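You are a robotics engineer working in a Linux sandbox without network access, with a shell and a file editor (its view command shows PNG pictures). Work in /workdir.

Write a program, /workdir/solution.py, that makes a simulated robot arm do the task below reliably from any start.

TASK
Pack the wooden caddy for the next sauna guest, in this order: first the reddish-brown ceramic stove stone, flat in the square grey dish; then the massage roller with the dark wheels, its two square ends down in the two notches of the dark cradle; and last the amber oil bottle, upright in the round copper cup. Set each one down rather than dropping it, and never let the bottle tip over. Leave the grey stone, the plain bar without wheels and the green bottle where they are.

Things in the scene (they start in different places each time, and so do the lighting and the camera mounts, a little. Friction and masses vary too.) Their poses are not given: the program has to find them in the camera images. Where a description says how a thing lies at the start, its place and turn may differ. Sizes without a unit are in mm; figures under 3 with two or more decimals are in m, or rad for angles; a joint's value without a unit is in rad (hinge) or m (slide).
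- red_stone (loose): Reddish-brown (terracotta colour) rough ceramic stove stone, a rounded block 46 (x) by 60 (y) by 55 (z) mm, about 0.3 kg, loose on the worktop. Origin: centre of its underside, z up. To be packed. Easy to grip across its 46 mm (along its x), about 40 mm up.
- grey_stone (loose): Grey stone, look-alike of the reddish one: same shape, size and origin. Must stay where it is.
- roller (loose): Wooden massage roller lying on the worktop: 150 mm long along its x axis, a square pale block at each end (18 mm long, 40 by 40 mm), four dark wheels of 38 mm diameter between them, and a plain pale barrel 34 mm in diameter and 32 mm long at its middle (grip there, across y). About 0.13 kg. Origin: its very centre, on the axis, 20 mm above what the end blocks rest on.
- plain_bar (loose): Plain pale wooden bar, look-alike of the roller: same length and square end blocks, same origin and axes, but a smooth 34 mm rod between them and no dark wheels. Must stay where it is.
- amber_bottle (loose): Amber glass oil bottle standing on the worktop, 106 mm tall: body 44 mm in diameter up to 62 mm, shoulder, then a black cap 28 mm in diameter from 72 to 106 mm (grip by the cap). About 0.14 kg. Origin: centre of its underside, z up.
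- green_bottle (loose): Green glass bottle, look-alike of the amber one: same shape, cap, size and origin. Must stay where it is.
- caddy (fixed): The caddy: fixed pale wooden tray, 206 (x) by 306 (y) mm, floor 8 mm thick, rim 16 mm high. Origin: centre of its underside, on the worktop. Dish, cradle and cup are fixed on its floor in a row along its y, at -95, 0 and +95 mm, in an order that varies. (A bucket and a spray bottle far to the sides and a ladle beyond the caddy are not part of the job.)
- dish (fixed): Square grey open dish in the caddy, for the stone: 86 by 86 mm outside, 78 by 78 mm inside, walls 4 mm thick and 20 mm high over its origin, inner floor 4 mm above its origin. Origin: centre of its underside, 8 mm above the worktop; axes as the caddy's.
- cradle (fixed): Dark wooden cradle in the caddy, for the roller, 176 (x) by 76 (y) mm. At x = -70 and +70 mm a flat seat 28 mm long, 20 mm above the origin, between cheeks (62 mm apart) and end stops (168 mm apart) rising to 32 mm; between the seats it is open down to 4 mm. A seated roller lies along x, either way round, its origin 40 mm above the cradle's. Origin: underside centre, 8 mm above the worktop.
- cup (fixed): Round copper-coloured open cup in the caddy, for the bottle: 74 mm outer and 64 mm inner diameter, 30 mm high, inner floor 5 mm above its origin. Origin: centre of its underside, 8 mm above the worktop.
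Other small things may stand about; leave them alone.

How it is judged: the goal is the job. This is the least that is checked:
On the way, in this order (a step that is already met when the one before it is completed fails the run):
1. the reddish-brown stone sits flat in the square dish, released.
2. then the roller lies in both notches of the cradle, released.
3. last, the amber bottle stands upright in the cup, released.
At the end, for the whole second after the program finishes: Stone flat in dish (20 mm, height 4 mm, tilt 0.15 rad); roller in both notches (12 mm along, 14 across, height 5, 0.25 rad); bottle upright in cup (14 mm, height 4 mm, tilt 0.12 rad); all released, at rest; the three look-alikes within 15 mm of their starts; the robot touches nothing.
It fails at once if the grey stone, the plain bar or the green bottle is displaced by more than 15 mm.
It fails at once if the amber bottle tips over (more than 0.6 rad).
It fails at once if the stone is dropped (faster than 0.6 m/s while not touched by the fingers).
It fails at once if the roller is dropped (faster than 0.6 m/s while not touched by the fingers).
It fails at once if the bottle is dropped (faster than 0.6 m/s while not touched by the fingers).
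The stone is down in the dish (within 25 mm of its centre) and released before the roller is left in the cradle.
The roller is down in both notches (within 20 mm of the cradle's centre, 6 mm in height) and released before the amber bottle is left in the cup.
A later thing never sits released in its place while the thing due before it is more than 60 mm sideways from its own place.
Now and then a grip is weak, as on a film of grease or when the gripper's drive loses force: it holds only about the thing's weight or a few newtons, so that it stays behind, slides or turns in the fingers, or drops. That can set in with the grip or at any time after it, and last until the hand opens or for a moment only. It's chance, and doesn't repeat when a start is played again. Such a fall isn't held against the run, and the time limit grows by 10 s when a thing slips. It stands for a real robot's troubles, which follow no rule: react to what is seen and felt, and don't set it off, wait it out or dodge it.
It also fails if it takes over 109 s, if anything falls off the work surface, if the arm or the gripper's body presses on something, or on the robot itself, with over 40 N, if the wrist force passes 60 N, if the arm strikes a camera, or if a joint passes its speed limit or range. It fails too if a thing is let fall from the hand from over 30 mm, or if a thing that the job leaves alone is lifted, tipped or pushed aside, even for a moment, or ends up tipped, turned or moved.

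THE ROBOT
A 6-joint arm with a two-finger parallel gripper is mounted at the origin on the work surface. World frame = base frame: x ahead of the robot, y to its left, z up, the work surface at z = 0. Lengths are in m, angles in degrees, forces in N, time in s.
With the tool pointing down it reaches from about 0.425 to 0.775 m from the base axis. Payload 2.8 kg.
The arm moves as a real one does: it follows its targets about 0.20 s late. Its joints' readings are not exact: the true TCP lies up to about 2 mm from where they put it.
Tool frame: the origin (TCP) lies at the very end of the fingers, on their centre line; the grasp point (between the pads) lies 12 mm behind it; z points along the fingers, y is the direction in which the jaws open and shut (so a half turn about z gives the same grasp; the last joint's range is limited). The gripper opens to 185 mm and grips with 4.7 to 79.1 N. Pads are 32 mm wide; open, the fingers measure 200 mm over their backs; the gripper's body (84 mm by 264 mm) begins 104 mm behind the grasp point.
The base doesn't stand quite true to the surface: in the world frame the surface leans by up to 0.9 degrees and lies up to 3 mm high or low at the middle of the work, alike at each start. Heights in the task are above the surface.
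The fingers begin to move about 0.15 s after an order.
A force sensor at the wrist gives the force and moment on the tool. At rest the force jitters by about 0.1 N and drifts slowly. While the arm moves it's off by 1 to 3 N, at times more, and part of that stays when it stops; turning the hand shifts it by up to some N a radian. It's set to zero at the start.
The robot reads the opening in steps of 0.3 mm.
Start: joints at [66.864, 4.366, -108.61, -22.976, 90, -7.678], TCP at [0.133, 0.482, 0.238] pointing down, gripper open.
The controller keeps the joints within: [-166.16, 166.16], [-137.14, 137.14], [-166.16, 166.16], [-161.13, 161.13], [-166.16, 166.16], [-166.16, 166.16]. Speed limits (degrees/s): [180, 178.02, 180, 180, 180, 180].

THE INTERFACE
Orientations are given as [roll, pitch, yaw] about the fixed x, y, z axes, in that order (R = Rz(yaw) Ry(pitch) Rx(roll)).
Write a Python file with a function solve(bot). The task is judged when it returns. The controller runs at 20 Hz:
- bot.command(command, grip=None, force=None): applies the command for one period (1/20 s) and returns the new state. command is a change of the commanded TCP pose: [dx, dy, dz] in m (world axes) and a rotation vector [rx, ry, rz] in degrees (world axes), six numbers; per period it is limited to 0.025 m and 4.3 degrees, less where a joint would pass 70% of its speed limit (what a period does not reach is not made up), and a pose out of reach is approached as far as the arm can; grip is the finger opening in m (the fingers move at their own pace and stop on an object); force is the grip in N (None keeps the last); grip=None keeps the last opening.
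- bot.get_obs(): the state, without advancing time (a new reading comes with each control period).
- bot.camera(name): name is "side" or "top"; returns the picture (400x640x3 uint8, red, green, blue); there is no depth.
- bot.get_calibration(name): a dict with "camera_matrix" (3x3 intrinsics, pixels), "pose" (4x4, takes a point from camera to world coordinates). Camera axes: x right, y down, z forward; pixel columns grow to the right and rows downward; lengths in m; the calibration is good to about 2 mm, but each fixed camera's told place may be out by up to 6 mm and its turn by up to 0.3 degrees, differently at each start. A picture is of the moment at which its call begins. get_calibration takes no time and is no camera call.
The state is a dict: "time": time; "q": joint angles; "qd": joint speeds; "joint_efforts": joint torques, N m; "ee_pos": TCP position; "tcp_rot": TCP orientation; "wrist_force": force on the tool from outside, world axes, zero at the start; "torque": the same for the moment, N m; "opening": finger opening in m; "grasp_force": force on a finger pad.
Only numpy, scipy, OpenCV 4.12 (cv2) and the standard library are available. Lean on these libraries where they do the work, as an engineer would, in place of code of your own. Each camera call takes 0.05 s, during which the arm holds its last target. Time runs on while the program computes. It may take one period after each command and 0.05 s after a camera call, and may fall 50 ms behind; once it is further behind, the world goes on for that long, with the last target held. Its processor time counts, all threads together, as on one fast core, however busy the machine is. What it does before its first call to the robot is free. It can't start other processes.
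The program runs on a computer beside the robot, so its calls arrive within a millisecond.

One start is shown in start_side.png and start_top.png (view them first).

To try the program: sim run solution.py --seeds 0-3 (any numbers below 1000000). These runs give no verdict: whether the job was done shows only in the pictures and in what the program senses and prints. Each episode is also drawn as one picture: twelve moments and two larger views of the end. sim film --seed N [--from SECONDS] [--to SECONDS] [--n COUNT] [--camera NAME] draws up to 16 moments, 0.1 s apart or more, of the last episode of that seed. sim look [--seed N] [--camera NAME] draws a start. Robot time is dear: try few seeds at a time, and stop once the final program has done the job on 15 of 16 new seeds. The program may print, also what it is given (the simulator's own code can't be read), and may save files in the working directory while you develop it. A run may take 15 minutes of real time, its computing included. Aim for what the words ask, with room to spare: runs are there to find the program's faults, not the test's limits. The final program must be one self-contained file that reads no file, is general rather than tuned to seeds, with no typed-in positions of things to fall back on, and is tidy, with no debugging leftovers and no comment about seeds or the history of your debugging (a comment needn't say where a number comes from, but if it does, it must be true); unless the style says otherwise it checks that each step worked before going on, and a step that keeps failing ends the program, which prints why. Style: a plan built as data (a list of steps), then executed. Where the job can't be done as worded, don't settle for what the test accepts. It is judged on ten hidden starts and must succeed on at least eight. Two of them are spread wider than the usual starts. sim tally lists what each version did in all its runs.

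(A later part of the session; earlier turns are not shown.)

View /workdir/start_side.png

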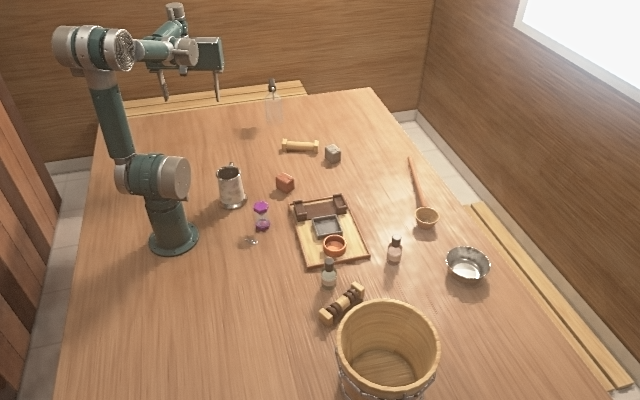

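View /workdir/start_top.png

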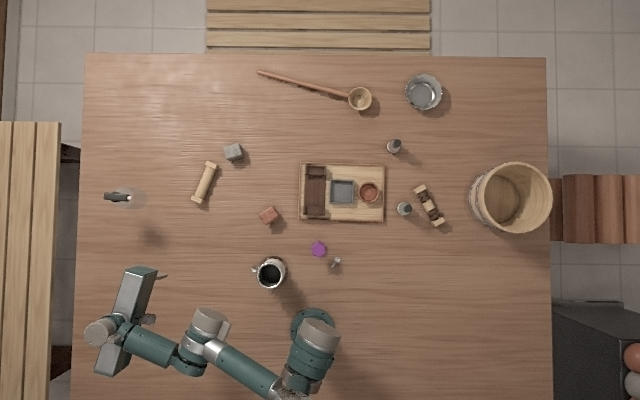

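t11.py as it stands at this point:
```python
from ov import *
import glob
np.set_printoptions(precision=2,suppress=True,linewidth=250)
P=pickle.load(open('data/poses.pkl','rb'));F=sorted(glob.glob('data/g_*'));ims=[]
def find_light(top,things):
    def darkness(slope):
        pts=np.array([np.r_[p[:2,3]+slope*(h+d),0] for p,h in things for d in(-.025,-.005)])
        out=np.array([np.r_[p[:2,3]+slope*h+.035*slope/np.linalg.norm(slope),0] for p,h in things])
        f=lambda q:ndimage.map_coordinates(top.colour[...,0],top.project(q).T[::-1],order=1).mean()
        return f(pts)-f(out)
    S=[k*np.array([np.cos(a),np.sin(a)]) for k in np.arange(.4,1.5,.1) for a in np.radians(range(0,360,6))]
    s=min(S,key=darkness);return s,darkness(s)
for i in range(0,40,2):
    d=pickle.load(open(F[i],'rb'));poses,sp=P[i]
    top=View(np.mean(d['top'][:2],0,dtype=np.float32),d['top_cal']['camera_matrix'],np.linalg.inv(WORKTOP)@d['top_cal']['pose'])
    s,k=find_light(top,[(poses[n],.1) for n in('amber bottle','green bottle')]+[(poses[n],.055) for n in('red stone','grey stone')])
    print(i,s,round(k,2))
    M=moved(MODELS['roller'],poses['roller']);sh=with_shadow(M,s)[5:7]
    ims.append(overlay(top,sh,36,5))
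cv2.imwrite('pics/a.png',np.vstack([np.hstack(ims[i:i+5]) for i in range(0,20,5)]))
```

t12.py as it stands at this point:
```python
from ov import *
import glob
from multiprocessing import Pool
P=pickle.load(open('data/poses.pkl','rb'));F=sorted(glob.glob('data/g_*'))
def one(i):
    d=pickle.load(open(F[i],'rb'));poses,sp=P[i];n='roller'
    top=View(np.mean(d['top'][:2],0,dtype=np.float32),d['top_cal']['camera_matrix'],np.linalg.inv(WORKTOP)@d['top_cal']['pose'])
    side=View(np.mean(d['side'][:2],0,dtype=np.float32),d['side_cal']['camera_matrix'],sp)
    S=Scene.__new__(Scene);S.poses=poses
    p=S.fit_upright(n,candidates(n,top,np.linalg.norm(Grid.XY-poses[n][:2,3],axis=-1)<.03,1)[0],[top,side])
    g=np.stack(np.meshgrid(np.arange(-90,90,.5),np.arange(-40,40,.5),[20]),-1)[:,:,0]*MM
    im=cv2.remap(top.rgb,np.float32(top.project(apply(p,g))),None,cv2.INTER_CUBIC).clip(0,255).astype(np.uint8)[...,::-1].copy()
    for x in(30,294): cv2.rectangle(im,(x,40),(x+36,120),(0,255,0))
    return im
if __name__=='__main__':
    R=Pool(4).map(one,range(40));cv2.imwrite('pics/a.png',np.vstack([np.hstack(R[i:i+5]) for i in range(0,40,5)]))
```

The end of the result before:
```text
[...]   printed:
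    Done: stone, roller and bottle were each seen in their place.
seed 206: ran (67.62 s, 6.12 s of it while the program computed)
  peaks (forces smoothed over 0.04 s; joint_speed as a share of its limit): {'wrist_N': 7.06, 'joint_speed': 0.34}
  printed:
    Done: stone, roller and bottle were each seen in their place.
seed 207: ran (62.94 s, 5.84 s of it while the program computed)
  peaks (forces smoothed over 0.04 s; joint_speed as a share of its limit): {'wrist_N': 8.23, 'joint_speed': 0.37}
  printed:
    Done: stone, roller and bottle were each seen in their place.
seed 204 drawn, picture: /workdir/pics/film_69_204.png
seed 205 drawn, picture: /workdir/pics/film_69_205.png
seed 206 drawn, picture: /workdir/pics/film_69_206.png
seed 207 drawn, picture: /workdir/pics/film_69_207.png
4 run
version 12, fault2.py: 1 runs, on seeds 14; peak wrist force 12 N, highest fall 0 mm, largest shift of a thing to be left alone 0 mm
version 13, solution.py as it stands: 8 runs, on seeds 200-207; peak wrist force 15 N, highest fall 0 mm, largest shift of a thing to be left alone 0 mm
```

```bash
cd /workdir && sim run solution.py --seeds 208-211; sim tally | tail -1
```

```text
seed 208: ran (103.91 s, 7.31 s of it while the program computed)
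  peaks (forces smoothed over 0.04 s; joint_speed as a share of its limit): {'wrist_N': 11.68, 'joint_speed': 0.26}
  printed:
    red stone: check failed: it is 16 mm from the middle of the dish
    red stone: check failed: it is 16 mm from the middle of the dish
    Done: stone, roller and bottle were each seen in their place.
seed 209: ran (63.22 s, 5.92 s of it while the program computed)
  peaks (forces smoothed over 0.04 s; joint_speed as a share of its limit): {'wrist_N': 7.24, 'joint_speed': 0.34}
  printed:
    Done: stone, roller and bottle were each seen in their place.
seed 210: ran (67.67 s, 6.27 s of it while the program computed)
  peaks (forces smoothed over 0.04 s; joint_speed as a share of its limit): {'wrist_N': 7.09, 'joint_speed': 0.36}
  printed:
    amber bottle: the grip is weak; taking a fresh one
    Done: stone, roller and bottle were each seen in their place.
seed 211: ran (65.79 s, 5.89 s of it while the program computed)
  peaks (forces smoothed over 0.04 s; joint_speed as a share of its limit): {'wrist_N': 11.67, 'joint_speed': 0.27}
  printed:
    Done: stone, roller and bottle were each seen in their place.
seed 208 drawn, picture: /workdir/pics/film_73_208.png
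seed 209 drawn, picture: /workdir/pics/film_73_209.png
seed 210 drawn, picture: /workdir/pics/film_73_210.png
seed 211 drawn, picture: /workdir/pics/film_73_211.png
4 run
version 13, solution.py as it stands: 12 runs, on seeds 200-211; peak wrist force 15 N, highest fall 0 mm, largest shift of a thing to be left alone 0 mm
```

View /workdir/pics/film_73_208.png

```bash
cd /workdir && cat p1_vision.py p2_scene.py; cat t10.py show.py
```

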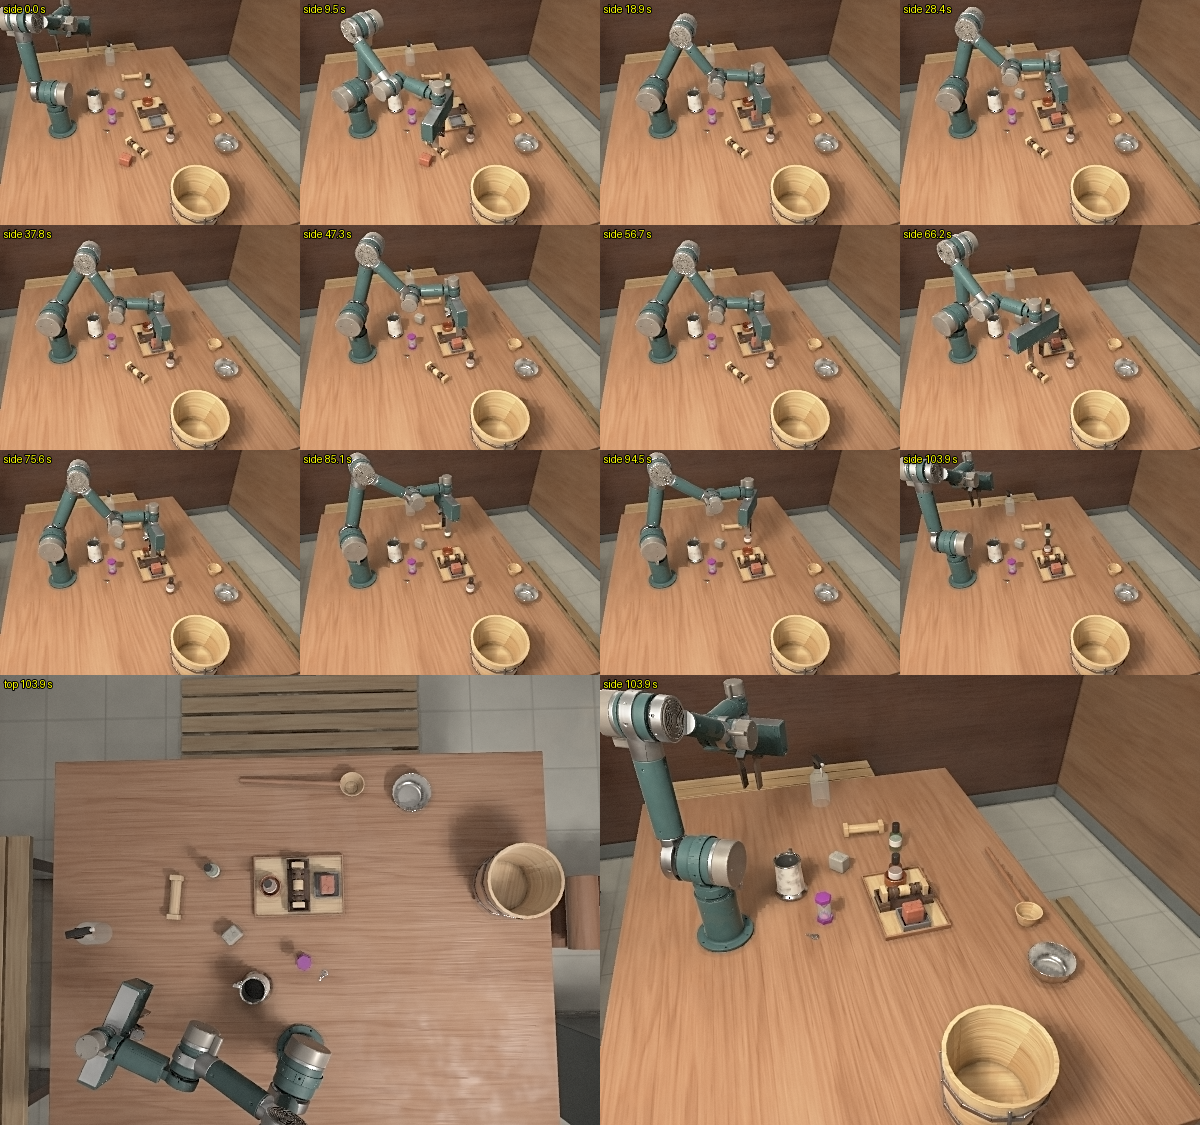

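```text
"""Pack the sauna caddy: stove stone into the dish, roller into the cradle, oil bottle into the cup.

Things are found by template search in the top picture and located by fitting simple solid
models to both pictures. The cameras' told poses are first corrected against the robot's own
hand. PLAN, at the end of the file, lists the steps; each is checked by touch and by sight.

Poses are 4x4 matrices in the worktop frame (z = 0 on the surface). Units are metres, degrees and
newtons, except that the solid models are written in millimetres.
"""
from collections import namedtuple
from functools import partial
from itertools import permutations, product

import cv2
import numpy as np
from scipy import ndimage
from scipy.optimize import least_squares
from scipy.spatial.transform import Rotation

MM = 0.001


class StepFailed(Exception):
    """A step did not work, but may be tried again."""


class GiveUp(Exception):
    """Going on would be useless or unsafe."""


# ---------------------------------------------------------------- geometry

def frame(x=0.0, y=0.0, z=0.0, roll=0.0, pitch=0.0, yaw=0.0):
    pose = np.eye(4)
    pose[:3, :3] = Rotation.from_euler("xyz", [roll, pitch, yaw], degrees=True).as_matrix()
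    pose[:3, 3] = x, y, z
    return pose


def apply(pose, points):
    return np.asarray(points) @ pose[:3, :3].T + pose[:3, 3]


def yaw_of(pose):
    return np.degrees(np.arctan2(pose[1, 0], pose[0, 0]))


def wrap(angle):
    return (angle + 180) % 360 - 180


def gap_between(a, b):
    """Horizontal distance between two poses."""
    return np.linalg.norm(a[:2, 3] - b[:2, 3])


# The worktop's lean under this robot, the same at each start; measured by touching it.
WORKTOP = frame(z=-3.6 * MM, roll=-0.48, pitch=-0.67)

# ---------------------------------------------------------------- solid models (sizes in mm)

# A convex solid. Its faces are vertex loops; higher layers are painted over lower ones.
Part = namedtuple("Part", "material vertices faces layer")
BOX_FACES = [[0, 1, 3, 2], [4, 6, 7, 5], [0, 4, 5, 1], [2, 3, 7, 6], [0, 2, 6, 4], [1, 5, 7, 3]]


def box(material, xs, ys, zs, layer=0):
    return Part(material, np.array(list(product(xs, ys, zs))) * MM, BOX_FACES, layer)


def cylinder(material, radius, ends, layer=0, along_x=False, sides=20):
    angles = np.arange(sides) * 2 * np.pi / sides
    vertices = np.array([[radius * np.cos(a), radius * np.sin(a), e] for e in ends for a in angles])
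    if along_x:
        vertices = np.roll(vertices, 1, axis=1)
    caps = [list(range(sides))[::-1], list(range(sides, 2 * sides))]
    return Part(material, vertices * MM, caps, layer)


def moved(parts, pose):
    return [p._replace(vertices=apply(pose, p.vertices)) for p in parts]


def span(half):
    return -half, half


def stone_model(material):
    return [box(material, span(22), span(29), (0, 54))]


def bar_model(material):
    return [box("pale", (-75, -57), span(20), span(20)), box("pale", (57, 75), span(20), span(20)),
            cylinder(material, 18, (-57, -16), along_x=True),
            cylinder(material, 18, (16, 57), along_x=True),
            cylinder("pale", 17, span(16), along_x=True)]


def bottle_model(material):
    return [cylinder("glass", 21.5, (0, 64)), cylinder("label", 22.5, (14, 45), 1),
            cylinder(material, 20.5, (45, 46), 2), cylinder("cap", 14, (72, 106), 3)]


MODELS = {
    "red stone": stone_model("red"), "grey stone": stone_model("grey"),
    "roller": bar_model("dark"), "plain bar": bar_model("pale"),
    "amber bottle": bottle_model("amber"), "green bottle": bottle_model("green"),
    "tray": [box("rim", span(103), span(153), (0, 16), -3),
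             box("pale", span(97), span(147), (15, 16), -2)],
    "dish": [box("grey", span(43), span(43), (0, 20)), box("grey", span(39), span(39), (19, 20), 1)],
    "cradle": [box("dark", span(88), span(38), (0, 4), -1),
               box("dark", (-88, -56), span(38), (4, 32)), box("dark", (56, 88), span(38), (4, 32))],
    "cup": [cylinder("copper", 37, (0, 30)), cylinder("copper", 32, (29, 30), 1)],
    "bucket": [cylinder("pale", 115, (0, 210))],
}
HOLDERS = ("dish", "cradle", "cup")
SLOTS = [frame(y=y * MM, z=8 * MM) for y in (-95, 0, 95)]

# The hand, in the tool frame: its housing as it looks, and the arm that hides part of it.
HOUSING = [box("hand", span(24), span(131), (-232, -128))]
WRIST = [box("hand", (-120, 40), span(48), (-350, -128))]

# Typical colours relative to the worktop: brightness, warmth, redness (see log_colour).
PALETTE = {
    "red": (0.0, 0.15, 0.16), "grey": (0.05, -0.16, -0.02), "pale": (0.28, -0.06, -0.04),
    "dark": (-0.47, 0.03, 0.05), "copper": (-0.14, 0.18, 0.15), "rim": (-0.16, 0.02, 0.0),
    "cap": (-0.45, -0.15, -0.03), "amber": (-0.05, -0.08, 0.01), "green": (-0.05, -0.19, -0.09),
    "label": (0.0, -0.12, -0.02), "glass": (-0.2, -0.06, -0.02),
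}


def caddy_model(order):
    return MODELS["tray"] + [p for name, slot in zip(order, SLOTS) for p in moved(MODELS[name], slot)]


def corners(parts):
    return np.vstack([p.vertices for p in parts])


# ---------------------------------------------------------------- pictures

FACES_PER_PART = 7
SHADOW = 255


def paint(parts, outlines, depths, shape):
    """Label picture: 0 for background, SHADOW, and a number for each face of each part."""
    labels = np.zeros(shape, np.uint8)
    for i in sorted(range(len(parts)), key=lambda k: (parts[k].layer, -depths[k])):
        points = np.round(outlines[i] * 16).astype(np.int32)
        first = SHADOW if parts[i].material == "shadow" else 1 + FACES_PER_PART * i
        cv2.fillConvexPoly(labels, cv2.convexHull(points), first, shift=4)
        for j, face in enumerate(parts[i].faces, 1):
            if cv2.contourArea(points[face], oriented=True) < 0:
                cv2.fillConvexPoly(labels, points[face], first + j, shift=4)
    return labels


def log_colour(rgb):
    """Brightness, warmth (red over green) and redness; the last is blind to shadow and glare."""
    r, g, b = np.moveaxis(np.log(np.maximum(rgb, 8)), -1, 0)
    return np.float32(np.stack([(r + g + b) / 3, r - g, (r - g) - (g - b)], -1))


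class Grid:
    """The part of the worktop that is searched, as a raster with rows along x."""
    STEP = 4 * MM
    CORNER = np.array([0.16, -0.80])
    SHAPE = (190, 400)
    XY = np.moveaxis(np.indices(SHAPE), 0, -1) * STEP + CORNER

    @classmethod
    def pixels(cls, points):
        return ((points[:, :2] - cls.CORNER) / cls.STEP)[:, ::-1]

    @classmethod
    def footprint(cls, parts):
        mask = np.zeros(cls.SHAPE, np.uint8)
        outline = np.round(cls.pixels(corners(parts)) * 16).astype(np.int32)
        cv2.fillConvexPoly(mask, cv2.convexHull(outline), 1, shift=4)
        return mask > 0


RADIUS = np.linalg.norm(Grid.XY, axis=-1)
WORK_AREA = (RADIUS > 0.3) & (RADIUS < 0.82) & (Grid.XY[..., 0] > 0.22) & (abs(Grid.XY[..., 1]) < 0.6)
WITHIN_REACH = WORK_AREA & (RADIUS > 0.38)


def project(points, intrinsics, camera_pose):
    rays = (points - camera_pose[:3, 3]) @ camera_pose[:3, :3] @ intrinsics.T
    return rays[..., :2] / rays[..., 2:]


# What is known to lie behind the things sought, in a View's two kinds of channels; 0 is bare wood.
Backdrop = namedtuple("Backdrop", "colour linear")


class View:
    """One picture, with the camera's intrinsics and pose."""

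    def __init__(self, rgb, intrinsics, pose):
        self.rgb, self.intrinsics, self.pose = rgb, intrinsics, pose
        wood = np.median(self.from_above(rgb, 0.0)[WORK_AREA][::7], axis=0)
        self.colour = log_colour(rgb) - log_colour(wood)
        # Similar channels for fitting, but linear, so that they mix at an edge as the pixels do.
        red_green, green_blue = np.array([1, -1, 0]), np.array([0, 1, -1])
        redness = red_green - green_blue * (wood @ red_green) / (wood @ green_blue)
        mixing = np.stack([[0.3, 0.59, 0.11], red_green + green_blue, redness], 1) / wood.mean()
        self.linear = np.float32((rgb - wood) @ mixing * [25, 50, 200])
        self.backdrop = Backdrop(np.zeros_like(self.colour), np.zeros_like(self.linear))

    def project(self, points):
        return project(points, self.intrinsics, self.pose)

    def silhouette(self, parts, margin):
        """Mask of the pixels within `margin` pixels of the model's outline."""
        outline = cv2.convexHull(np.int32(np.round(self.project(corners(parts)))))
        mask = cv2.fillConvexPoly(np.zeros(self.rgb.shape[:2], np.uint8), outline, 1)
        return cv2.dilate(mask, np.ones((2 * margin + 1,) * 2)) > 0

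    def as_backdrop(self, erased=()):
        keep = np.ones(self.rgb.shape[:2], bool)
        for parts in erased:
            keep &= ~self.silhouette(parts, 2)
        return Backdrop(self.colour * keep[..., None], self.linear * keep[..., None])

    def from_above(self, picture, height):
        """The picture resampled onto the Grid, true to scale at the given height."""
        pixels = self.project(np.dstack([Grid.XY, np.full(Grid.SHAPE, height)]))
        return cv2.remap(picture, pixels.astype(np.float32), None, cv2.INTER_LINEAR,
                         borderMode=cv2.BORDER_REPLICATE)


# For brightness, warmth and redness: the cameras' blur in pixels, and how firmly a face is held
# to the colour of its material and a shadow to that of the background.
CHANNELS = ((0.45, 0.3, 0.01), (1.1, 10, 0.01), (1.1, 30, 1000))


class Patch:
    """The pixels of a view in and around a model, to be compared with renderings of it."""

    def __init__(self, view, parts, border=3):
        outline = view.project(corners(parts))
        limit = np.array(view.rgb.shape[1::-1])
        self.low = np.clip(np.floor(outline.min(0)).astype(int) - border, 0, limit - 2)
        high = np.clip(np.ceil(outline.max(0)).astype(int) + border + 1, self.low + 2, limit)
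        self.window = np.s_[self.low[1]:high[1], self.low[0]:high[0]]
        self.view, self.shape = view, tuple(high - self.low)[::-1]
        self.fine = 6 if np.prod(self.shape) < 2500 else 3  # rendering is this much finer than the pixels
        rows, columns = np.indices(np.multiply(self.shape, self.fine)) // self.fine
        self.pixel_number = (rows * self.shape[1] + columns).ravel()
        self.used = self.around(parts, border)
        self.seen, self.behind = view.linear[self.window], view.backdrop.linear[self.window]
        u, v = np.meshgrid(*[np.linspace(-1, 1, n) for n in self.shape[::-1]])
        self.shading = np.dstack([u, v, u * u, u * v, v * v])

    def around(self, parts, border):
        return ndimage.distance_transform_edt(self.coverage(parts)[1][..., 0] > 0.5) <= border

    def ignore(self, parts, margin):
        self.used &= ~self.view.silhouette(parts, margin)[self.window]

    def coverage(self, parts):
        """The labels that show (background first) and the share of each in each pixel."""
        outlines = [(self.view.project(p.vertices) - self.low + 0.5) * self.fine - 0.5 for p in parts]
        depths = [np.linalg.norm(p.vertices.mean(0) - self.view.pose[:3, 3]) for p in parts]
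        labels = paint(parts, outlines, depths, np.multiply(self.shape, self.fine)).ravel()
        shown = np.bincount(labels) > 0
        shown[0] = True
        count = shown.sum()
        cells = self.pixel_number * count + (np.cumsum(shown) - 1)[labels]
        share = np.bincount(cells, minlength=np.prod(self.shape) * count) / self.fine ** 2
        return np.flatnonzero(shown), share.reshape(*self.shape, count)

    def misfit(self, parts):
        """What is left of the pixels when the model is given the colours that suit it best.

        Each material has a free colour, from which its faces may differ somewhat. The background
        is the backdrop plus a smooth shading."""
        labels, sharp = self.coverage(parts)
        names = np.array([parts[(k - 1) // FACES_PER_PART].material if 0 < k < SHADOW else "" for k in labels])
        by_material = names[:, None] == np.unique(names)
        left = []
        for channel, (blur, face_damping, shadow_damping) in enumerate(CHANNELS):
            faces = cv2.GaussianBlur(sharp, (5, 5), blur).reshape(sharp.shape)[self.used]
            materials = faces @ by_material
            background = materials[:, :1]
            terms = np.hstack([faces, materials, background * self.shading[self.used]])
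            damping = np.full(terms.shape[1], 1e-3)
            damping[:len(labels)] = np.where(labels == SHADOW, shadow_damping, face_damping)
            seen = self.seen[self.used, channel] - background[:, 0] * self.behind[self.used, channel]
            left.append(seen - terms @ np.linalg.solve(terms.T @ terms + np.diag(damping), terms.T @ seen))
        return np.concatenate(left)


def shifted(pose, axes, amounts):
    """The pose moved along its own axes ("x", "y", "z", mm) or turned about them (degrees)."""
    return pose @ frame(**{a: v * MM if len(a) == 1 else v for a, v in zip(axes, amounts)})


def minimise(residuals, start, rounds):
    """Robust least squares for parameters of the scale of a millimetre or a degree."""
    def jacobian(x):
        return np.stack([residuals(x + d) - residuals(x - d) for d in 0.8 * np.eye(len(x))], 1) / 1.6
    return start + least_squares(lambda d: residuals(start + d), np.zeros(len(start)), lambda d: jacobian(start + d),
                                 loss="soft_l1", f_scale=3.0, x_scale=4.0, xtol=0.02, ftol=1e-3, max_nfev=rounds).x


def refine(parts, pose, patch):
    """The pose, shifted and turned in its own plane, at which a large model best explains the patch."""
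    axes = ("x", "y", "yaw")
    amounts = minimise(lambda x: patch.misfit(moved(parts, shifted(pose, axes, x))), np.zeros(3), 7)
    return shifted(pose, axes, amounts)


def with_shadow(parts, slope):
    """The parts and the shadow that they cast, `slope` (x, y) times their height away."""
    floor = corners(parts)[:, 2].min()
    cast = [p.vertices + np.outer(p.vertices[:, 2] - floor, np.r_[slope, -1]) for p in parts]
    return parts + [Part("shadow", vertices, [], -9) for vertices in cast]


def fit(parts, starts, views, axes, neighbours):
    """The best pose of a small thing, refined from each of the starting poses.

    Its shadow is fitted along with it, or it would be taken for part of the thing."""
    patches = [Patch(view, [p for pose in starts for p in moved(parts, pose)], border=5) for view in views]
    for patch, neighbour in product(patches, neighbours):
        patch.ignore(neighbour, 1)

    def residuals(pose, x):
        placed = with_shadow(moved(parts, shifted(pose, axes, x[2:])), x[:2] / 20)
        return np.concatenate([p.misfit(placed) for p in patches] + [0.1 * x])

    def cost(pose, x):
        return np.sum(np.hypot(3, residuals(pose, x)))

    lights = [np.r_[14 * np.cos(a), 14 * np.sin(a), np.zeros(len(axes))] for a in np.radians(range(0, 360, 45))]
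    results = [(pose, minimise(partial(residuals, pose), min(lights, key=partial(cost, pose)), 10))
               for pose in starts]
< truncated lines 341-362 >
...return np.vstack([[0, 0, 0], np.repeat([PALETTE[p.material] for p in parts], FACES_PER_PART, axis=0)])


def likeness(parts, look, pose, view):
    """How much the picture looks like the model, within two pixels of the pose (1 at best)."""
    parts = moved(parts, pose)
    patch = Patch(view, parts, border=5)
    labels, share = patch.coverage(parts)
    mask = patch.around(parts, look.border)
    if not mask.any():
        return 0.0
    behind, weights = view.backdrop.colour[patch.window], np.float32(look.weights)
    pattern = share @ label_colours(parts)[labels] - (1 - share[..., :1]) * behind
    pattern = cv2.GaussianBlur(pattern * weights, (3, 3), 0.6)
    scores = correlation((view.colour[patch.window] - behind) * weights, pattern, mask)
    return ndimage.maximum_filter(scores, 5)[patch.shape[0] // 2, patch.shape[1] // 2]


def template(parts, look, yaw):
    """The model's colours from straight above at Grid scale, and the mask of what counts."""
    parts = moved(parts, frame(yaw=yaw))
    half = np.ceil(abs(corners(parts)[:, :2]).max(0) / Grid.STEP).astype(int) + look.border
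    outlines = [((p.vertices[:, :2] / Grid.STEP + half + 0.5) * 3 - 0.5)[:, ::-1] for p in parts]
    labels = paint(parts, outlines, [-p.vertices[:, 2].max() for p in parts], (2 * half + 1) * 3)
    picture = (label_colours(parts) * look.weights)[labels]
    return (cv2.resize(picture, None, fx=1 / 3, fy=1 / 3, interpolation=cv2.INTER_AREA),
            ndimage.distance_transform_edt(labels[1::3, 1::3] == 0) <= look.border)


def search(parts, look, view, area, count, z=0.0):
    """The poses in the area at which the top picture looks most like the model, best first."""
    if not area.any():
        return []
    window = ndimage.find_objects(ndimage.maximum_filter(area, 71).astype(int))[0]
    plan = view.from_above(view.colour - view.backdrop.colour, look.height)[window] * np.float32(look.weights)
    scores = np.array([correlation(plan, *template(parts, look, yaw)) for yaw in look.yaws])
    best = np.where(area[window], scores.max(0), -1)
    peaks = np.argwhere((best == ndimage.maximum_filter(best, 13)) & (best > 0))
    peaks = sorted(map(tuple, peaks), key=lambda p: -best[p])[:count]
    return [Match(best[p], frame(*Grid.XY[window][p], z, yaw=look.yaws[np.argmax(scores[:, p[0], p[1]])]))
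            for p in peaks]


# ---------------------------------------------------------------- the scene

LOOKS = {
    "red stone": Look(0.05, (0.03, 0.2, 1), 3, range(0, 180, 15)),
    "grey stone": Look(0.05, (0.15, 1, 0), 3, range(0, 180, 15)),
    "roller": Look(0.035, (0.25, 0.2, 0.6), 2, range(0, 180, 10)),
    "plain bar": Look(0.035, (0.25, 0.7, 0.7), 2, range(0, 180, 10)),
    "amber bottle": Look(0.085, (0.3, 1, 0), 3, [0]),
    "cradle": Look(0.02, (0.15, 0.3, 1), 3, range(-90, 90, 10)),
}
# The stone is nearly square, so it is tried both ways round; the roller's wheels merge with its
# shadow, so it is approached from both sides.
FIT_STARTS = {
    "red stone": [frame(), frame(yaw=90)],
    "roller": [frame(y=-6 * MM), frame(y=6 * MM)],
    "amber bottle": [frame()],
}


def resting_height(name):
    """Height of a thing's origin over what it rests on."""
    return -corners(MODELS[name])[:, 2].min()


def flat_axes(name):
    return ("x", "y") if "bottle" in name else ("x", "y", "yaw")


def candidates(name, top, area, count):
    return [m.pose for m in search(MODELS[name], LOOKS[name], top, area, count, resting_height(name))]


def stripe_contrast(pose, top):
    """The weakest of the four pale-to-dark steps along a roller; about zero for anything else."""
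    def brightness(xs):
        points = apply(pose, np.array(list(product(xs, (-6, 0, 6), [18]))) * MM)
        return np.median(ndimage.map_coordinates(top.colour[..., 0], top.project(points).T[::-1], order=1))

    pale = [brightness(xs) for xs in ((-70, -66, -62), (-8, 0, 8), (62, 66, 70))]
    dark = [brightness(side * np.arange(24, 50, 5)) for side in (-1, 1)]
    return min(min(pale[:2]) - dark[0], min(pale[1:]) - dark[1])


def merit(name, pose, top, side):
    """The evidence for a thing being at a pose. The bucket may hide a bar from the side camera."""
    score = likeness(MODELS[name], LOOKS[name], pose, top)
    if name == "roller":
        return score + stripe_contrast(pose, top)
    return score + likeness(MODELS[name], LOOKS[name], pose, side) * (0.2 if name == "plain bar" else 1)


def fit_caddy(order, pose, view):
    parts = caddy_model(order)
    return refine(parts, pose, Patch(view, moved(parts, pose)))


def find_caddy(top):
    """The caddy's pose and the order of its holders; the dark cradle gives the first clue."""
    found = []
    for cradle in candidates("cradle", top, WORK_AREA, 1):
        near = np.linalg.norm(Grid.XY - cradle[:2, 3], axis=-1) < 0.13
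        look = Look(0.02, (0.2, 1, 1), 3, yaw_of(cradle) + np.array([-4, 4]))
        found += [(match, order) for order in permutations(HOLDERS)
                  for match in search(caddy_model(order), look, top, near, 1)]
    match, order = max(found, key=lambda f: f[0].score, default=(Match(0, None), None))
    if match.score < 0.5:
        raise GiveUp("the caddy is not to be seen")
    return fit_caddy(order, fit_caddy(order, match.pose, top), top), order


def find_bucket(top):
    """The bucket's pose, from the circle of edges that its rim makes; None if there is none."""
    rim_height, rim_radius = 0.206, 0.107
    brightness = top.from_above(top.colour[..., 0].copy(), rim_height)
    slope = cv2.Sobel(brightness, -1, 0, 1) + 1j * cv2.Sobel(brightness, -1, 1, 0)
    edges = slope ** 2 / (abs(slope) ** 2 + 0.1)
    offsets = np.arange(-32, 33) * Grid.STEP
    offsets = offsets[:, None] + 1j * offsets
    ring = (abs(abs(offsets) - rim_radius) < 9 * MM) * np.exp(2j * np.angle(offsets))
    score = (cv2.filter2D(edges.real, -1, ring.real) + cv2.filter2D(edges.imag, -1, ring.imag)) / abs(ring).sum()
    peak = np.unravel_index(np.argmax(score * (RADIUS > 0.4)), Grid.SHAPE)
    return frame(*Grid.XY[peak]) if score[peak] > 0.55 else None


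def correct_camera(view, sightings):
    """The camera pose that puts points seen at given pixels where they are known to be."""
    told = view.pose
    axes, spread = ("x", "y", "z", "roll", "pitch", "yaw"), np.array([3.5] * 3 + [0.17] * 3)
    points, pixels = map(np.array, zip(*sightings))

    def residuals(x):
        seen = project(points, view.intrinsics, shifted(told, axes, x * spread))
        return np.r_[(seen - pixels).ravel() / 0.25, x]
    return shifted(told, axes, least_squares(residuals, np.zeros(6)).x * spread)


def sight_hand(view, hand):
    """The middle of the top of the hand's housing, and the pixel at which it shows."""
    pose = hand
    for border in (6, 4):
        patch = Patch(view, moved(HOUSING, pose), border)
        patch.ignore(moved(WRIST, pose), 2)
        pose = refine(HOUSING, pose, patch)
    if gap_between(pose, hand) > 25 * MM:
        raise GiveUp("the top camera does not show the hand where it should be")
    middle = [0, 0, corners(HOUSING)[:, 2].min()]
    return apply(hand, middle), view.project(apply(pose, middle))


class Scene:
    """Where everything is, as last seen."""

    def __init__(self, top, side):
        """Survey the worktop. The side view's pose is corrected on the way, against the caddy."""
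        caddy, order = find_caddy(top)
        self.poses = {"tray": caddy, **{name: caddy @ slot for name, slot in zip(order, SLOTS)}}
        for _ in range(2):
            seen_at = fit_caddy(order, caddy, side)
            marks = np.array([[0, -0.1, 0.02], [0, 0.1, 0.02]])
            side.pose = correct_camera(side, zip(apply(caddy, marks), side.project(apply(seen_at, marks))))
        bucket = find_bucket(top)
        if bucket is not None:
            self.poses["bucket"] = bucket
        self.find_bottles(top, side)
        for name in ("red stone", "grey stone", "roller", "plain bar"):
            self.poses[name] = self.find(name, top, side)
        for name in FIT_STARTS:
            self.poses[name] = self.fit_upright(name, self.poses[name], [top, side])
        self.clutter = self.find_clutter(top, side)

    def placed(self, name):
        return moved(MODELS[name], self.poses[name])

    def neighbours(self, name):
        """The models of everything else that stands on the worktop, the caddy apart."""
        return [self.placed(other) for other in self.poses if other not in (name, "tray", *HOLDERS)]

    def find(self, name, top, side):
        """The pose of a thing standing on a part of the worktop not yet accounted for."""
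        taken = np.any([Grid.footprint(self.placed(other)) for other in self.poses], axis=0)
        area = (WITHIN_REACH if name in ("red stone", "roller") else WORK_AREA) & ~ndimage.maximum_filter(taken, 7)
        found = [Match(merit(name, pose, top, side), pose) for pose in candidates(name, top, area, 5)]
        best = max(found, key=lambda m: m.score, default=Match(0, None))
        if best.score < 0.4:
            raise GiveUp(f"the {name} is not to be seen")
        return best.pose

    def fit_upright(self, name, pose, views):
        starts = [pose @ change for change in FIT_STARTS[name]]
        return fit(MODELS[name], starts, views, flat_axes(name), self.neighbours(name))

    def find_bottles(self, top, side):
        """Find both bottles by their shape; the amber one is the one with the warmer glass."""
        def warmth(pose):
            glass = apply(pose, cylinder("glass", 11, [46]).vertices)
            return np.mean([ndimage.map_coordinates(v.colour[..., 1], v.project(glass).T[::-1], order=1)
                            for v in (top, side)])

        names = ("green bottle", "amber bottle")
        for name in names:
            self.poses[name] = self.find("amber bottle", top, side)
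        self.poses.update(zip(names, sorted((self.poses[name] for name in names), key=warmth)))

    def find_clutter(self, top, side):
        """Heights of other things: the space that both cameras see as something other than wood."""
        odd_top, odd_side = [(v.colour[..., 1] < -0.11) | (abs(v.colour[..., 2]) > 0.15) for v in (top, side)]
        odd_top &= top.colour[..., 0] < 0.15
        for name in self.poses:
            odd_top &= ~top.silhouette(self.placed(name), 5)
        odd_top = ndimage.binary_opening(odd_top, np.ones((2, 2)))
        heights = np.zeros(Grid.SHAPE)
        for z in np.arange(0.01, 0.21, 0.01):
            solid = top.from_above(np.float32(odd_top), z) * side.from_above(np.float32(odd_side), z) > 0.5
            heights[solid] = z + 0.01
        return ndimage.maximum_filter(heights, 3)

    def relocate(self, name, top, side, hand, seat):
        """Look for a thing that has been handled: where it was left, in its seat, and elsewhere."""
        parts = MODELS[name]

        def evidence(pose):
            return likeness(parts, LOOKS[name], pose, top) + 0.5 * likeness(parts, LOOKS[name], pose, side)

        guesses = [self.poses[name], seat]
        if max(map(evidence, guesses)) < 0.85:
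            guesses += self.other_places(name, top, hand)
        pose = self.fit_upright(name, max(guesses, key=evidence), [top, side])
        if self.in_caddy(pose, margin=abs(corners(parts)[:, :2]).max()):
            pose = fit(parts, [pose], [top, side], flat_axes(name) + ("z", "roll", "pitch"), self.neighbours(name))
        if evidence(pose) < 0.65:
            raise GiveUp(f"the {name} is not to be seen the right way up")
        self.poses[name] = pose
        return pose

    def other_places(self, name, top, hand):
        """Poses at which a lost thing may lie, from where the top picture has changed."""
        look = LOOKS[name]
        change = np.linalg.norm(top.linear - top.backdrop.linear, axis=-1)
        change[top.silhouette(moved(HOUSING + WRIST, hand), 3)] = 0
        for other in self.neighbours(name):
            change[top.silhouette(other, 0)] = 0
        area = WITHIN_REACH & (ndimage.maximum_filter(top.from_above(change, look.height), 5) > 8)
        spots = candidates(name, top, area, 4)
        if name == "roller":  # its stripes repeat, and cross those of the cradle
            spots = [spot @ frame(x=shift) for spot in spots for shift in (0, -66 * MM, 66 * MM)]
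            spots += [spot @ frame(yaw=yaw) for spot in spots[::3] for yaw in range(15, 180, 15)]
            spots = sorted((spot for spot in spots if stripe_contrast(spot, top) > 0.1),
                           key=lambda spot: -likeness(MODELS[name], look, spot, top))[:4]
        return [frame(z=z) @ spot for spot in spots for z in ((12 * MM, 28 * MM) if self.in_caddy(spot) else (0,))]

    def in_caddy(self, pose, margin=0.0):
        x, y, _ = apply(np.linalg.inv(self.poses["tray"]), pose[:3, 3])
        return abs(x) < 103 * MM + margin and abs(y) < 153 * MM + margin

    def height_map(self, without=None):
        heights = self.clutter.copy()
        for name in self.poses.keys() - {without}:
            for part in self.placed(name):
                where = Grid.footprint([part])
                heights[where] = np.maximum(heights[where], part.vertices[:, 2].max())
        return heights
from ov import *
import time
ims=[]
for tag in sys.argv[1:]:
    d,V=load(tag);S=Scene.__new__(Scene);print(tag)
    B=[v.as_backdrop([moved(MODELS[j.thing],d['rels'][0][2][j.thing]) for j in JOBS[1:]]+[moved(MODELS['red stone'],Scene(V[0],load(tag)[1][1]).poses['red stone'])]) for v in V[:2]] if 0 else None
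    S0=Scene(V[0],load(tag)[1][1]);B=[v.as_backdrop(S0.placed(j.thing) for j in JOBS) for v in V[:2]];last=None
    for name,n,poses,e in d['rels']:
        if last and last[0]!=name: B=[v.as_backdrop(S0.placed(q.thing) for q in JOBS[[j.thing for j in JOBS].index(name):]) for v in last[1]]
        t,s=V[n//2-2:n//2];t.backdrop,s.backdrop=B;S.poses=dict(poses);last=name,(t,s);t0=time.time()
        try: P=S.relocate(name,t,s,*e)
        except GiveUp as x: print(x);P=e[1]
        p=np.linalg.inv(e[1])@P;ev=likeness(MODELS[name],LOOKS[name],P,t)+.5*likeness(MODELS[name],LOOKS[name],P,s)
        print(len(ims),name,p[:3,3]*1e3,Rotation.from_matrix(p[:3,:3]).as_euler('xyz',degrees=True),'%.2f %.1fs'%(ev,time.time()-t0))
        M=MODELS[name];M=M[:2] if name=='roller' else M[1::2] if 'bottle' in name else M;r,k=(40,4) if name=='roller' else (20,8)
        ims.append(cv2.putText(np.hstack([overlay(v,moved(M,P),r,k) for v in(t,s)]),str(len(ims)),(5,20),0,.7,(255,255,255),2))
ims+=[ims[0]*0]*(-len(ims)%3)
cv2.imwrite('pics/a.png',np.vstack([np.hstack(ims[i:i+3]) for i in range(0,min(18,len(ims)),3)]))
import pickle,sys,cv2,numpy as np
d=pickle.load(open('data/r_%s.pkl'%sys.argv[1],'rb'))
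P=[p for p in d['pics']][::2]
T=[cv2.resize(p[2][90:330,110:500,::-1],None,fx=1.6,fy=1.6,interpolation=cv2.INTER_CUBIC) for p in P][:12]
T+=[T[0]*0]*(-len(T)%3)
cv2.imwrite('pics/a.png',np.vstack([np.hstack(T[i:i+3]) for i in range(0,len(T),3)]))
```

```bash
cd /workdir && sim run dev.py --seeds 208; sed -n 335,366p p1_vision.py; cat ov.py
```

```text
seed 208: ran (84.71 s, 6.86 s of it while the program computed)
  peaks (forces smoothed over 0.04 s; joint_speed as a share of its limit): {'wrist_N': 7.93, 'joint_speed': 0.26}
  printed:
      8.7 survey   pk  3.3 
     12.9 reach    pk  3.6 [ 305.5 -343.5   24.   -37.7   -0. ] [46. 74.]
     14.0 grip     pk  3.6 w 45.9 F 19.9 [-1.5  2.7  1.6]
     17.9 carry    pk  5.5 z 88 yaw 1 w 45.9 F 19.9
     20.9 set_down pk  6.7 early 0.4 Fz 3.7
          seen red stone [  3.4  16.4  -3.2  -4.7 -17.7  89. ] merit 1.15
     25.8 check    pk  2.6 
    red stone: check failed: it is 17 mm from the middle of the dish
     33.2 reach    pk  2.7 [548.9 -92.4  31.   -1.9  -4.5] [46. 74.]
     34.3 grip     pk  2.3 w 45.9 F 19.9 [-1.7  0.9  0.5]
     36.2 carry    pk  4.8 z 78 yaw 1 w 45.9 F 19.9
     39.3 set_down pk  4.8 early -2.7 Fz 1.3
          seen red stone [  0.5  13.8  -2.9  -3.2 -16.2  89.8] merit 1.09
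     44.2 check    pk  2.8 
     50.0 reach    pk  3.4 [ 380.4 -271.     8.   -61.6    0. ] [34. 62.]
     51.2 grip     pk  2.9 w 33.7 F 18.0 [-0.9  2.7  0.2]
     55.2 carry    pk  3.8 z 101 yaw 1 w 33.7 F 18.0
     58.9 set_down pk  8.9 early -0.6 Fz 7.6
          seen roller [ -1.8   0.5   2.6  -1.7   0.3 179.8] merit 1.00
     63.9 check    pk  2.6 
     69.6 reach    pk  3.4 [ 576.3 -260.5   76.   -30.    -0. ] [28. 56.]
     70.7 grip     pk  2.4 w 27.8 F 15.0 [-1.2  1.9  0.2]
     75.0 carry    pk  3.4 z 172 yaw -29 w 27.8 F 15.0
     79.3 set_down pk  6.9 early 0.2 Fz 6.2
          seen amber bottle [-1.3  0.7  6.   0.1  0.4 -0. ] merit 1.07
     83.4 check    pk  3.2 
    Done: stone, roller and bottle were each seen in their place.
    log 981958264
seed 208 drawn, picture: /workdir/pics/film_74_208.png
1 run
    def cost(pose, x):
        return np.sum(np.hypot(3, residuals(pose, x)))

    lights = [np.r_[14 * np.cos(a), 14 * np.sin(a), np.zeros(len(axes))] for a in np.radians(range(0, 360, 45))]
    results = [(pose, minimise(partial(residuals, pose), min(lights, key=partial(cost, pose)), 10))
               for pose in starts]
    pose, x = min(results, key=lambda result: cost(*result))
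    return shifted(pose, axes, x[2:])


# How a model is recognised: the height at which it shows from above, the weights of the colour
# channels, the pixels of surrounding worktop that count, and the turns worth trying.
Look = namedtuple("Look", "height weights border yaws")
Match = namedtuple("Match", "score pose")


def correlation(picture, pattern, mask):
    """Normalised correlation of a masked pattern at each pixel; faint look-alikes score low."""
    pattern = np.float32((pattern - pattern[mask].mean(0)) * mask[..., None])
    mask, channels, energy = np.float32(mask), cv2.split(picture), np.sum(pattern ** 2)
    match = sum(cv2.filter2D(c, -1, p) for c, p in zip(channels, cv2.split(pattern)))
    spread = cv2.filter2D(sum(c * c for c in channels), -1, mask)
    spread -= sum(cv2.filter2D(c, -1, mask) ** 2 for c in channels) / mask.sum()
    return match / np.sqrt((spread + 0.2 * energy) * energy + 1e-12)


def label_colours(parts):
    return np.vstack([[0, 0, 0], np.repeat([PALETTE[p.material] for p in parts], FACES_PER_PART, axis=0)])


def likeness(parts, look, pose, view):
    """How much the picture looks like the model, within two pixels of the pose (1 at best)."""
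exec(open('solution.py').read())
import pickle,sys
np.set_printoptions(precision=1,suppress=True,linewidth=200)
def overlay(v,parts,r,k,c=None,col=(0,255,0)):
    c=(v.project(corners(parts)).mean(0)).astype(int)-r
    im=cv2.resize(v.rgb[c[1]:c[1]+2*r,c[0]:c[0]+2*r,::-1],None,fx=k,fy=k,interpolation=cv2.INTER_CUBIC).clip(0,255).astype(np.uint8)
    for p in parts:
        for q in cv2.convexHull(np.float32((v.project(p.vertices)-c+.5)*k-.5))[:,0]: cv2.circle(im,tuple(np.int32(q*16)),24,col,-1,cv2.LINE_AA,4)
    return im
def load(tag):
    d=pickle.load(open('data/r_%s.pkl'%tag,'rb'));P=d['pics']
    return d,[View(np.mean([P[i][2],P[i+1][2]],0,dtype=np.float32),*d['cams'][P[i][0]]) for i in range(0,len(P),2)]
if __name__=='__main__':
  rows=[]
  for tag in sys.argv[1:]:
    d,V=load(tag);ps=d['poses'];cad=[p for n in('tray',)+HOLDERS for p in moved(MODELS[n],ps[n])]
    H=[]
    for v,s in zip(V[2:4],CALIBRATION_STANCES): H.append(overlay(v,moved(HOUSING,tool_frame(s)),60,4))
    rows.append(np.hstack(H+[overlay(V[0],cad,48,5),overlay(V[1],cad,48,5)]))
    rows.append(np.hstack([overlay(v,moved(MODELS['roller'],ps['cradle']@frame(z=.04))+moved(MODELS['red stone'],ps['dish']@frame(z=.004)),40,6) for v in V[4:8]]))
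  cv2.imwrite('pics/a.png',np.vstack(rows))
```

```bash
cd /workdir && cat > t11.py <<'E'
from ov import *
d,V=load('981958264')
rows=[]
for name,n,poses,e in d['rels'][:2]:
    t,s=V[n//2-2:n//2]
    rows.append(np.hstack([overlay(v,moved(MODELS[name],poses[name])+moved(MODELS['dish'],poses['dish']),22,13) for v in (t,s)]))
S=Scene(V[0],V[1]);print(S.poses['red stone'])
rows.append(np.hstack([overlay(v,S.placed('red stone'),22,13) for v in V[:2]]))
cv2.imwrite('pics/a.png',np.vstack(rows))
E
python3 t11.py; ls -t data/r_* | wc -l
```

View /workdir/pics/a.png

```text
[[ 0.6 -0.8  0.   0.3]
 [ 0.8  0.6  0.  -0.3]
 [ 0.   0.   1.   0. ]
 [ 0.   0.   0.   1. ]]
18
```

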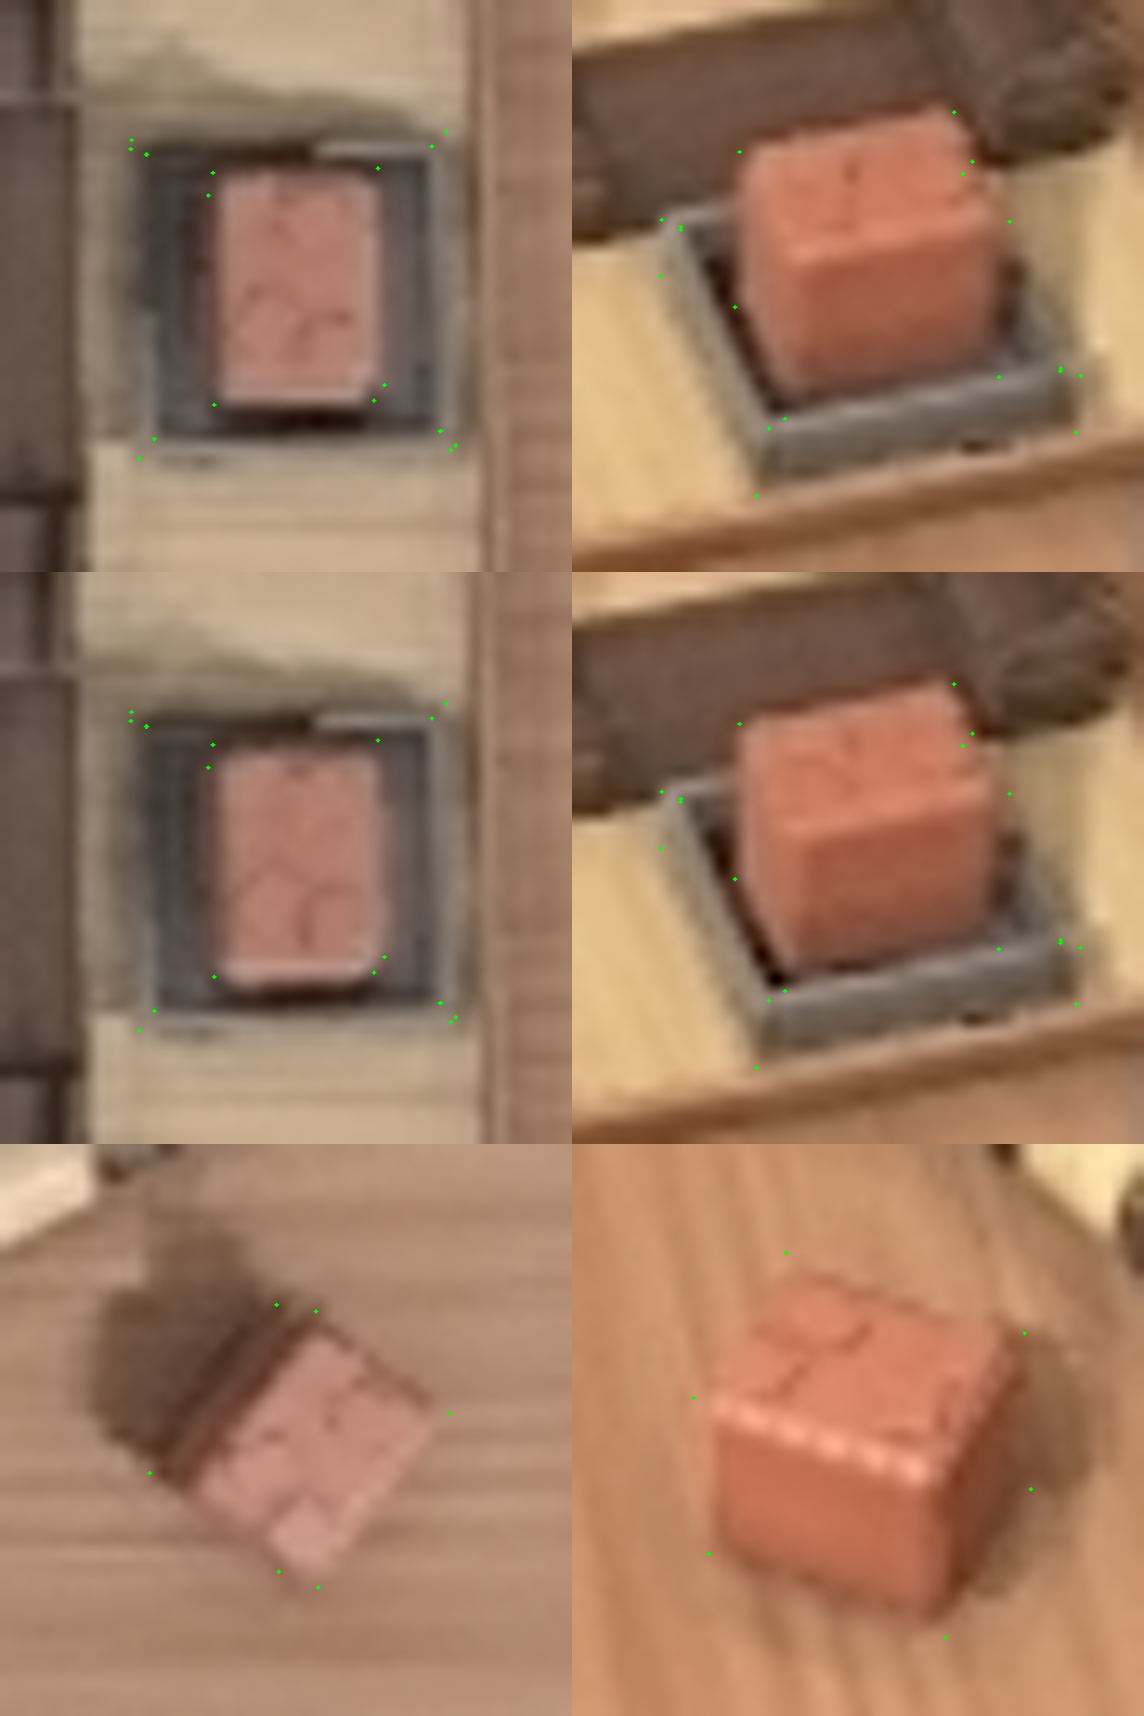

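```bash
cd /workdir && cat > t12.py <<'E'
from ov import *
import glob,os
def eul(p): return np.r_[p[:3,3]*1e3,Rotation.from_matrix(p[:3,:3]).as_euler('xyz',degrees=True)]
WALLS=[box("grey",xs,ys,(0,20)) for xs,ys in (((-43,-39),span(43)),((39,43),span(43)),(span(43),(-43,-39)),(span(43),(39,43)))]
for f in sorted(glob.glob('data/r_*.pkl'),key=os.path.getmtime):
    tag=f[7:-4];d,V=load(tag)
    if 'rels' not in d: continue
    S0=Scene(V[0],load(tag)[1][1]);B=[v.as_backdrop([S0.placed(j.thing) for j in JOBS]) for v in V[:2]]
    for r in d['rels']:
        name,n,poses=r[:3]
        if name!='red stone':continue
        S=Scene.__new__(Scene);S.poses=dict(poses)
        t,s=V[n//2-2:n//2];t.backdrop,s.backdrop=B
        seat=poses['dish']@frame(z=.004);hand=tool_frame(PARK)
        out=[]
        try:
            P=S.relocate(name,t,s,hand,seat);out.append(eul(np.linalg.inv(seat)@P))
            S.poses=dict(poses);nb=S.neighbours;S.neighbours=lambda n: nb(n)+[[w] for w in moved(WALLS,poses['dish'])]
            P=S.relocate(name,t,s,hand,seat);out.append(eul(np.linalg.inv(seat)@P))
        except GiveUp as x: out.append(x)
        print(tag,*out)
E
python3 t12.py
```

```text
987127629 [ 1.6  2.5  0.8 -1.6 -3.8 91.8] [ 2.8  0.6  0.6 -3.1 -1.4 90.7]
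661954831 [ 3.2  2.7 -0.5  4.  -5.   0.2] [ 4.1  4.7 -3.   6.1 -5.8 -0.9]
514167687 [  6.3  17.7   8.9 -17.8  -5.8 114.3] [ -2.2  10.8   8.6  -4.6  -2.  117.4]
514167687 [  4.9  20.3   8.3 -14.6 -10.2 111.2] [  4.1  19.5   7.3 -12.1  -9.3 112.9]
514167687 [  0.5  12.2  -0.5  -6.  -16.7  90.8] [-3.8  2.9  0.4 -1.1 -7.4 91.1]
339246291 [-0.3  5.8 -1.8 -0.3 -7.1 20.9] [ 1.   6.1 -0.8 -1.3 -9.8 20.9]
576221047 [   1.8   -0.4   -0.7    0.1    4.6 -179.2] [  3.2  -0.9  -2.5   0.7   6.2 179.2]
447862851 [ -4.  -18.   11.6 -10.7  -8.  -28.6] [ -1.8  -7.5   3.2   1.8  -2.6 -29.1]
447862851 [ 1.4  6.7 -1.1  4.  -4.1 -0.7] [ 2.4  7.7 -4.7  1.6 -4.9 -1.4]
310140955 [   3.9    6.6    2.4   -9.1    6.  -178.5] [   7.3   -0.1   -4.1    0.1    8.9 -179.9]
229735514 [-1.3  2.7  1.6 -0.4 -4.4 88.8] [-1.4  2.7  1.  -0.5 -4.7 88.5]
508829838 [ 1.6  8.8  4.3 13.7 -2.9  0.1] [ 1.3 -5.   3.5  4.8 -2.9 -0. ]
260745832 [   3.9    0.4    0.6   -2.4    2.2 -179.3] [  5.7   1.   -4.2  -3.1   4.1 178.6]
920585634 [ 149.2 -242.   -12.     0.     0.    -5. ] [ 149.2 -242.   -12.     0.     0.    -5. ]
920585634 [-0.1  5.6  1.6  5.2 -2.3  4.2] [ 2.2  6.1 -8.9  5.3 -2.7  1.7]
981958264 [  3.7  16.7  -3.3  -5.  -18.1  88.6] [ 1.5 -0.5  2.5 -4.2  1.3 88.5]
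981958264 [  0.9  14.7  -3.1  -3.8 -17.3  90. ] [-0.8 -1.6  2.  -3.6  1.9 89.5]
```

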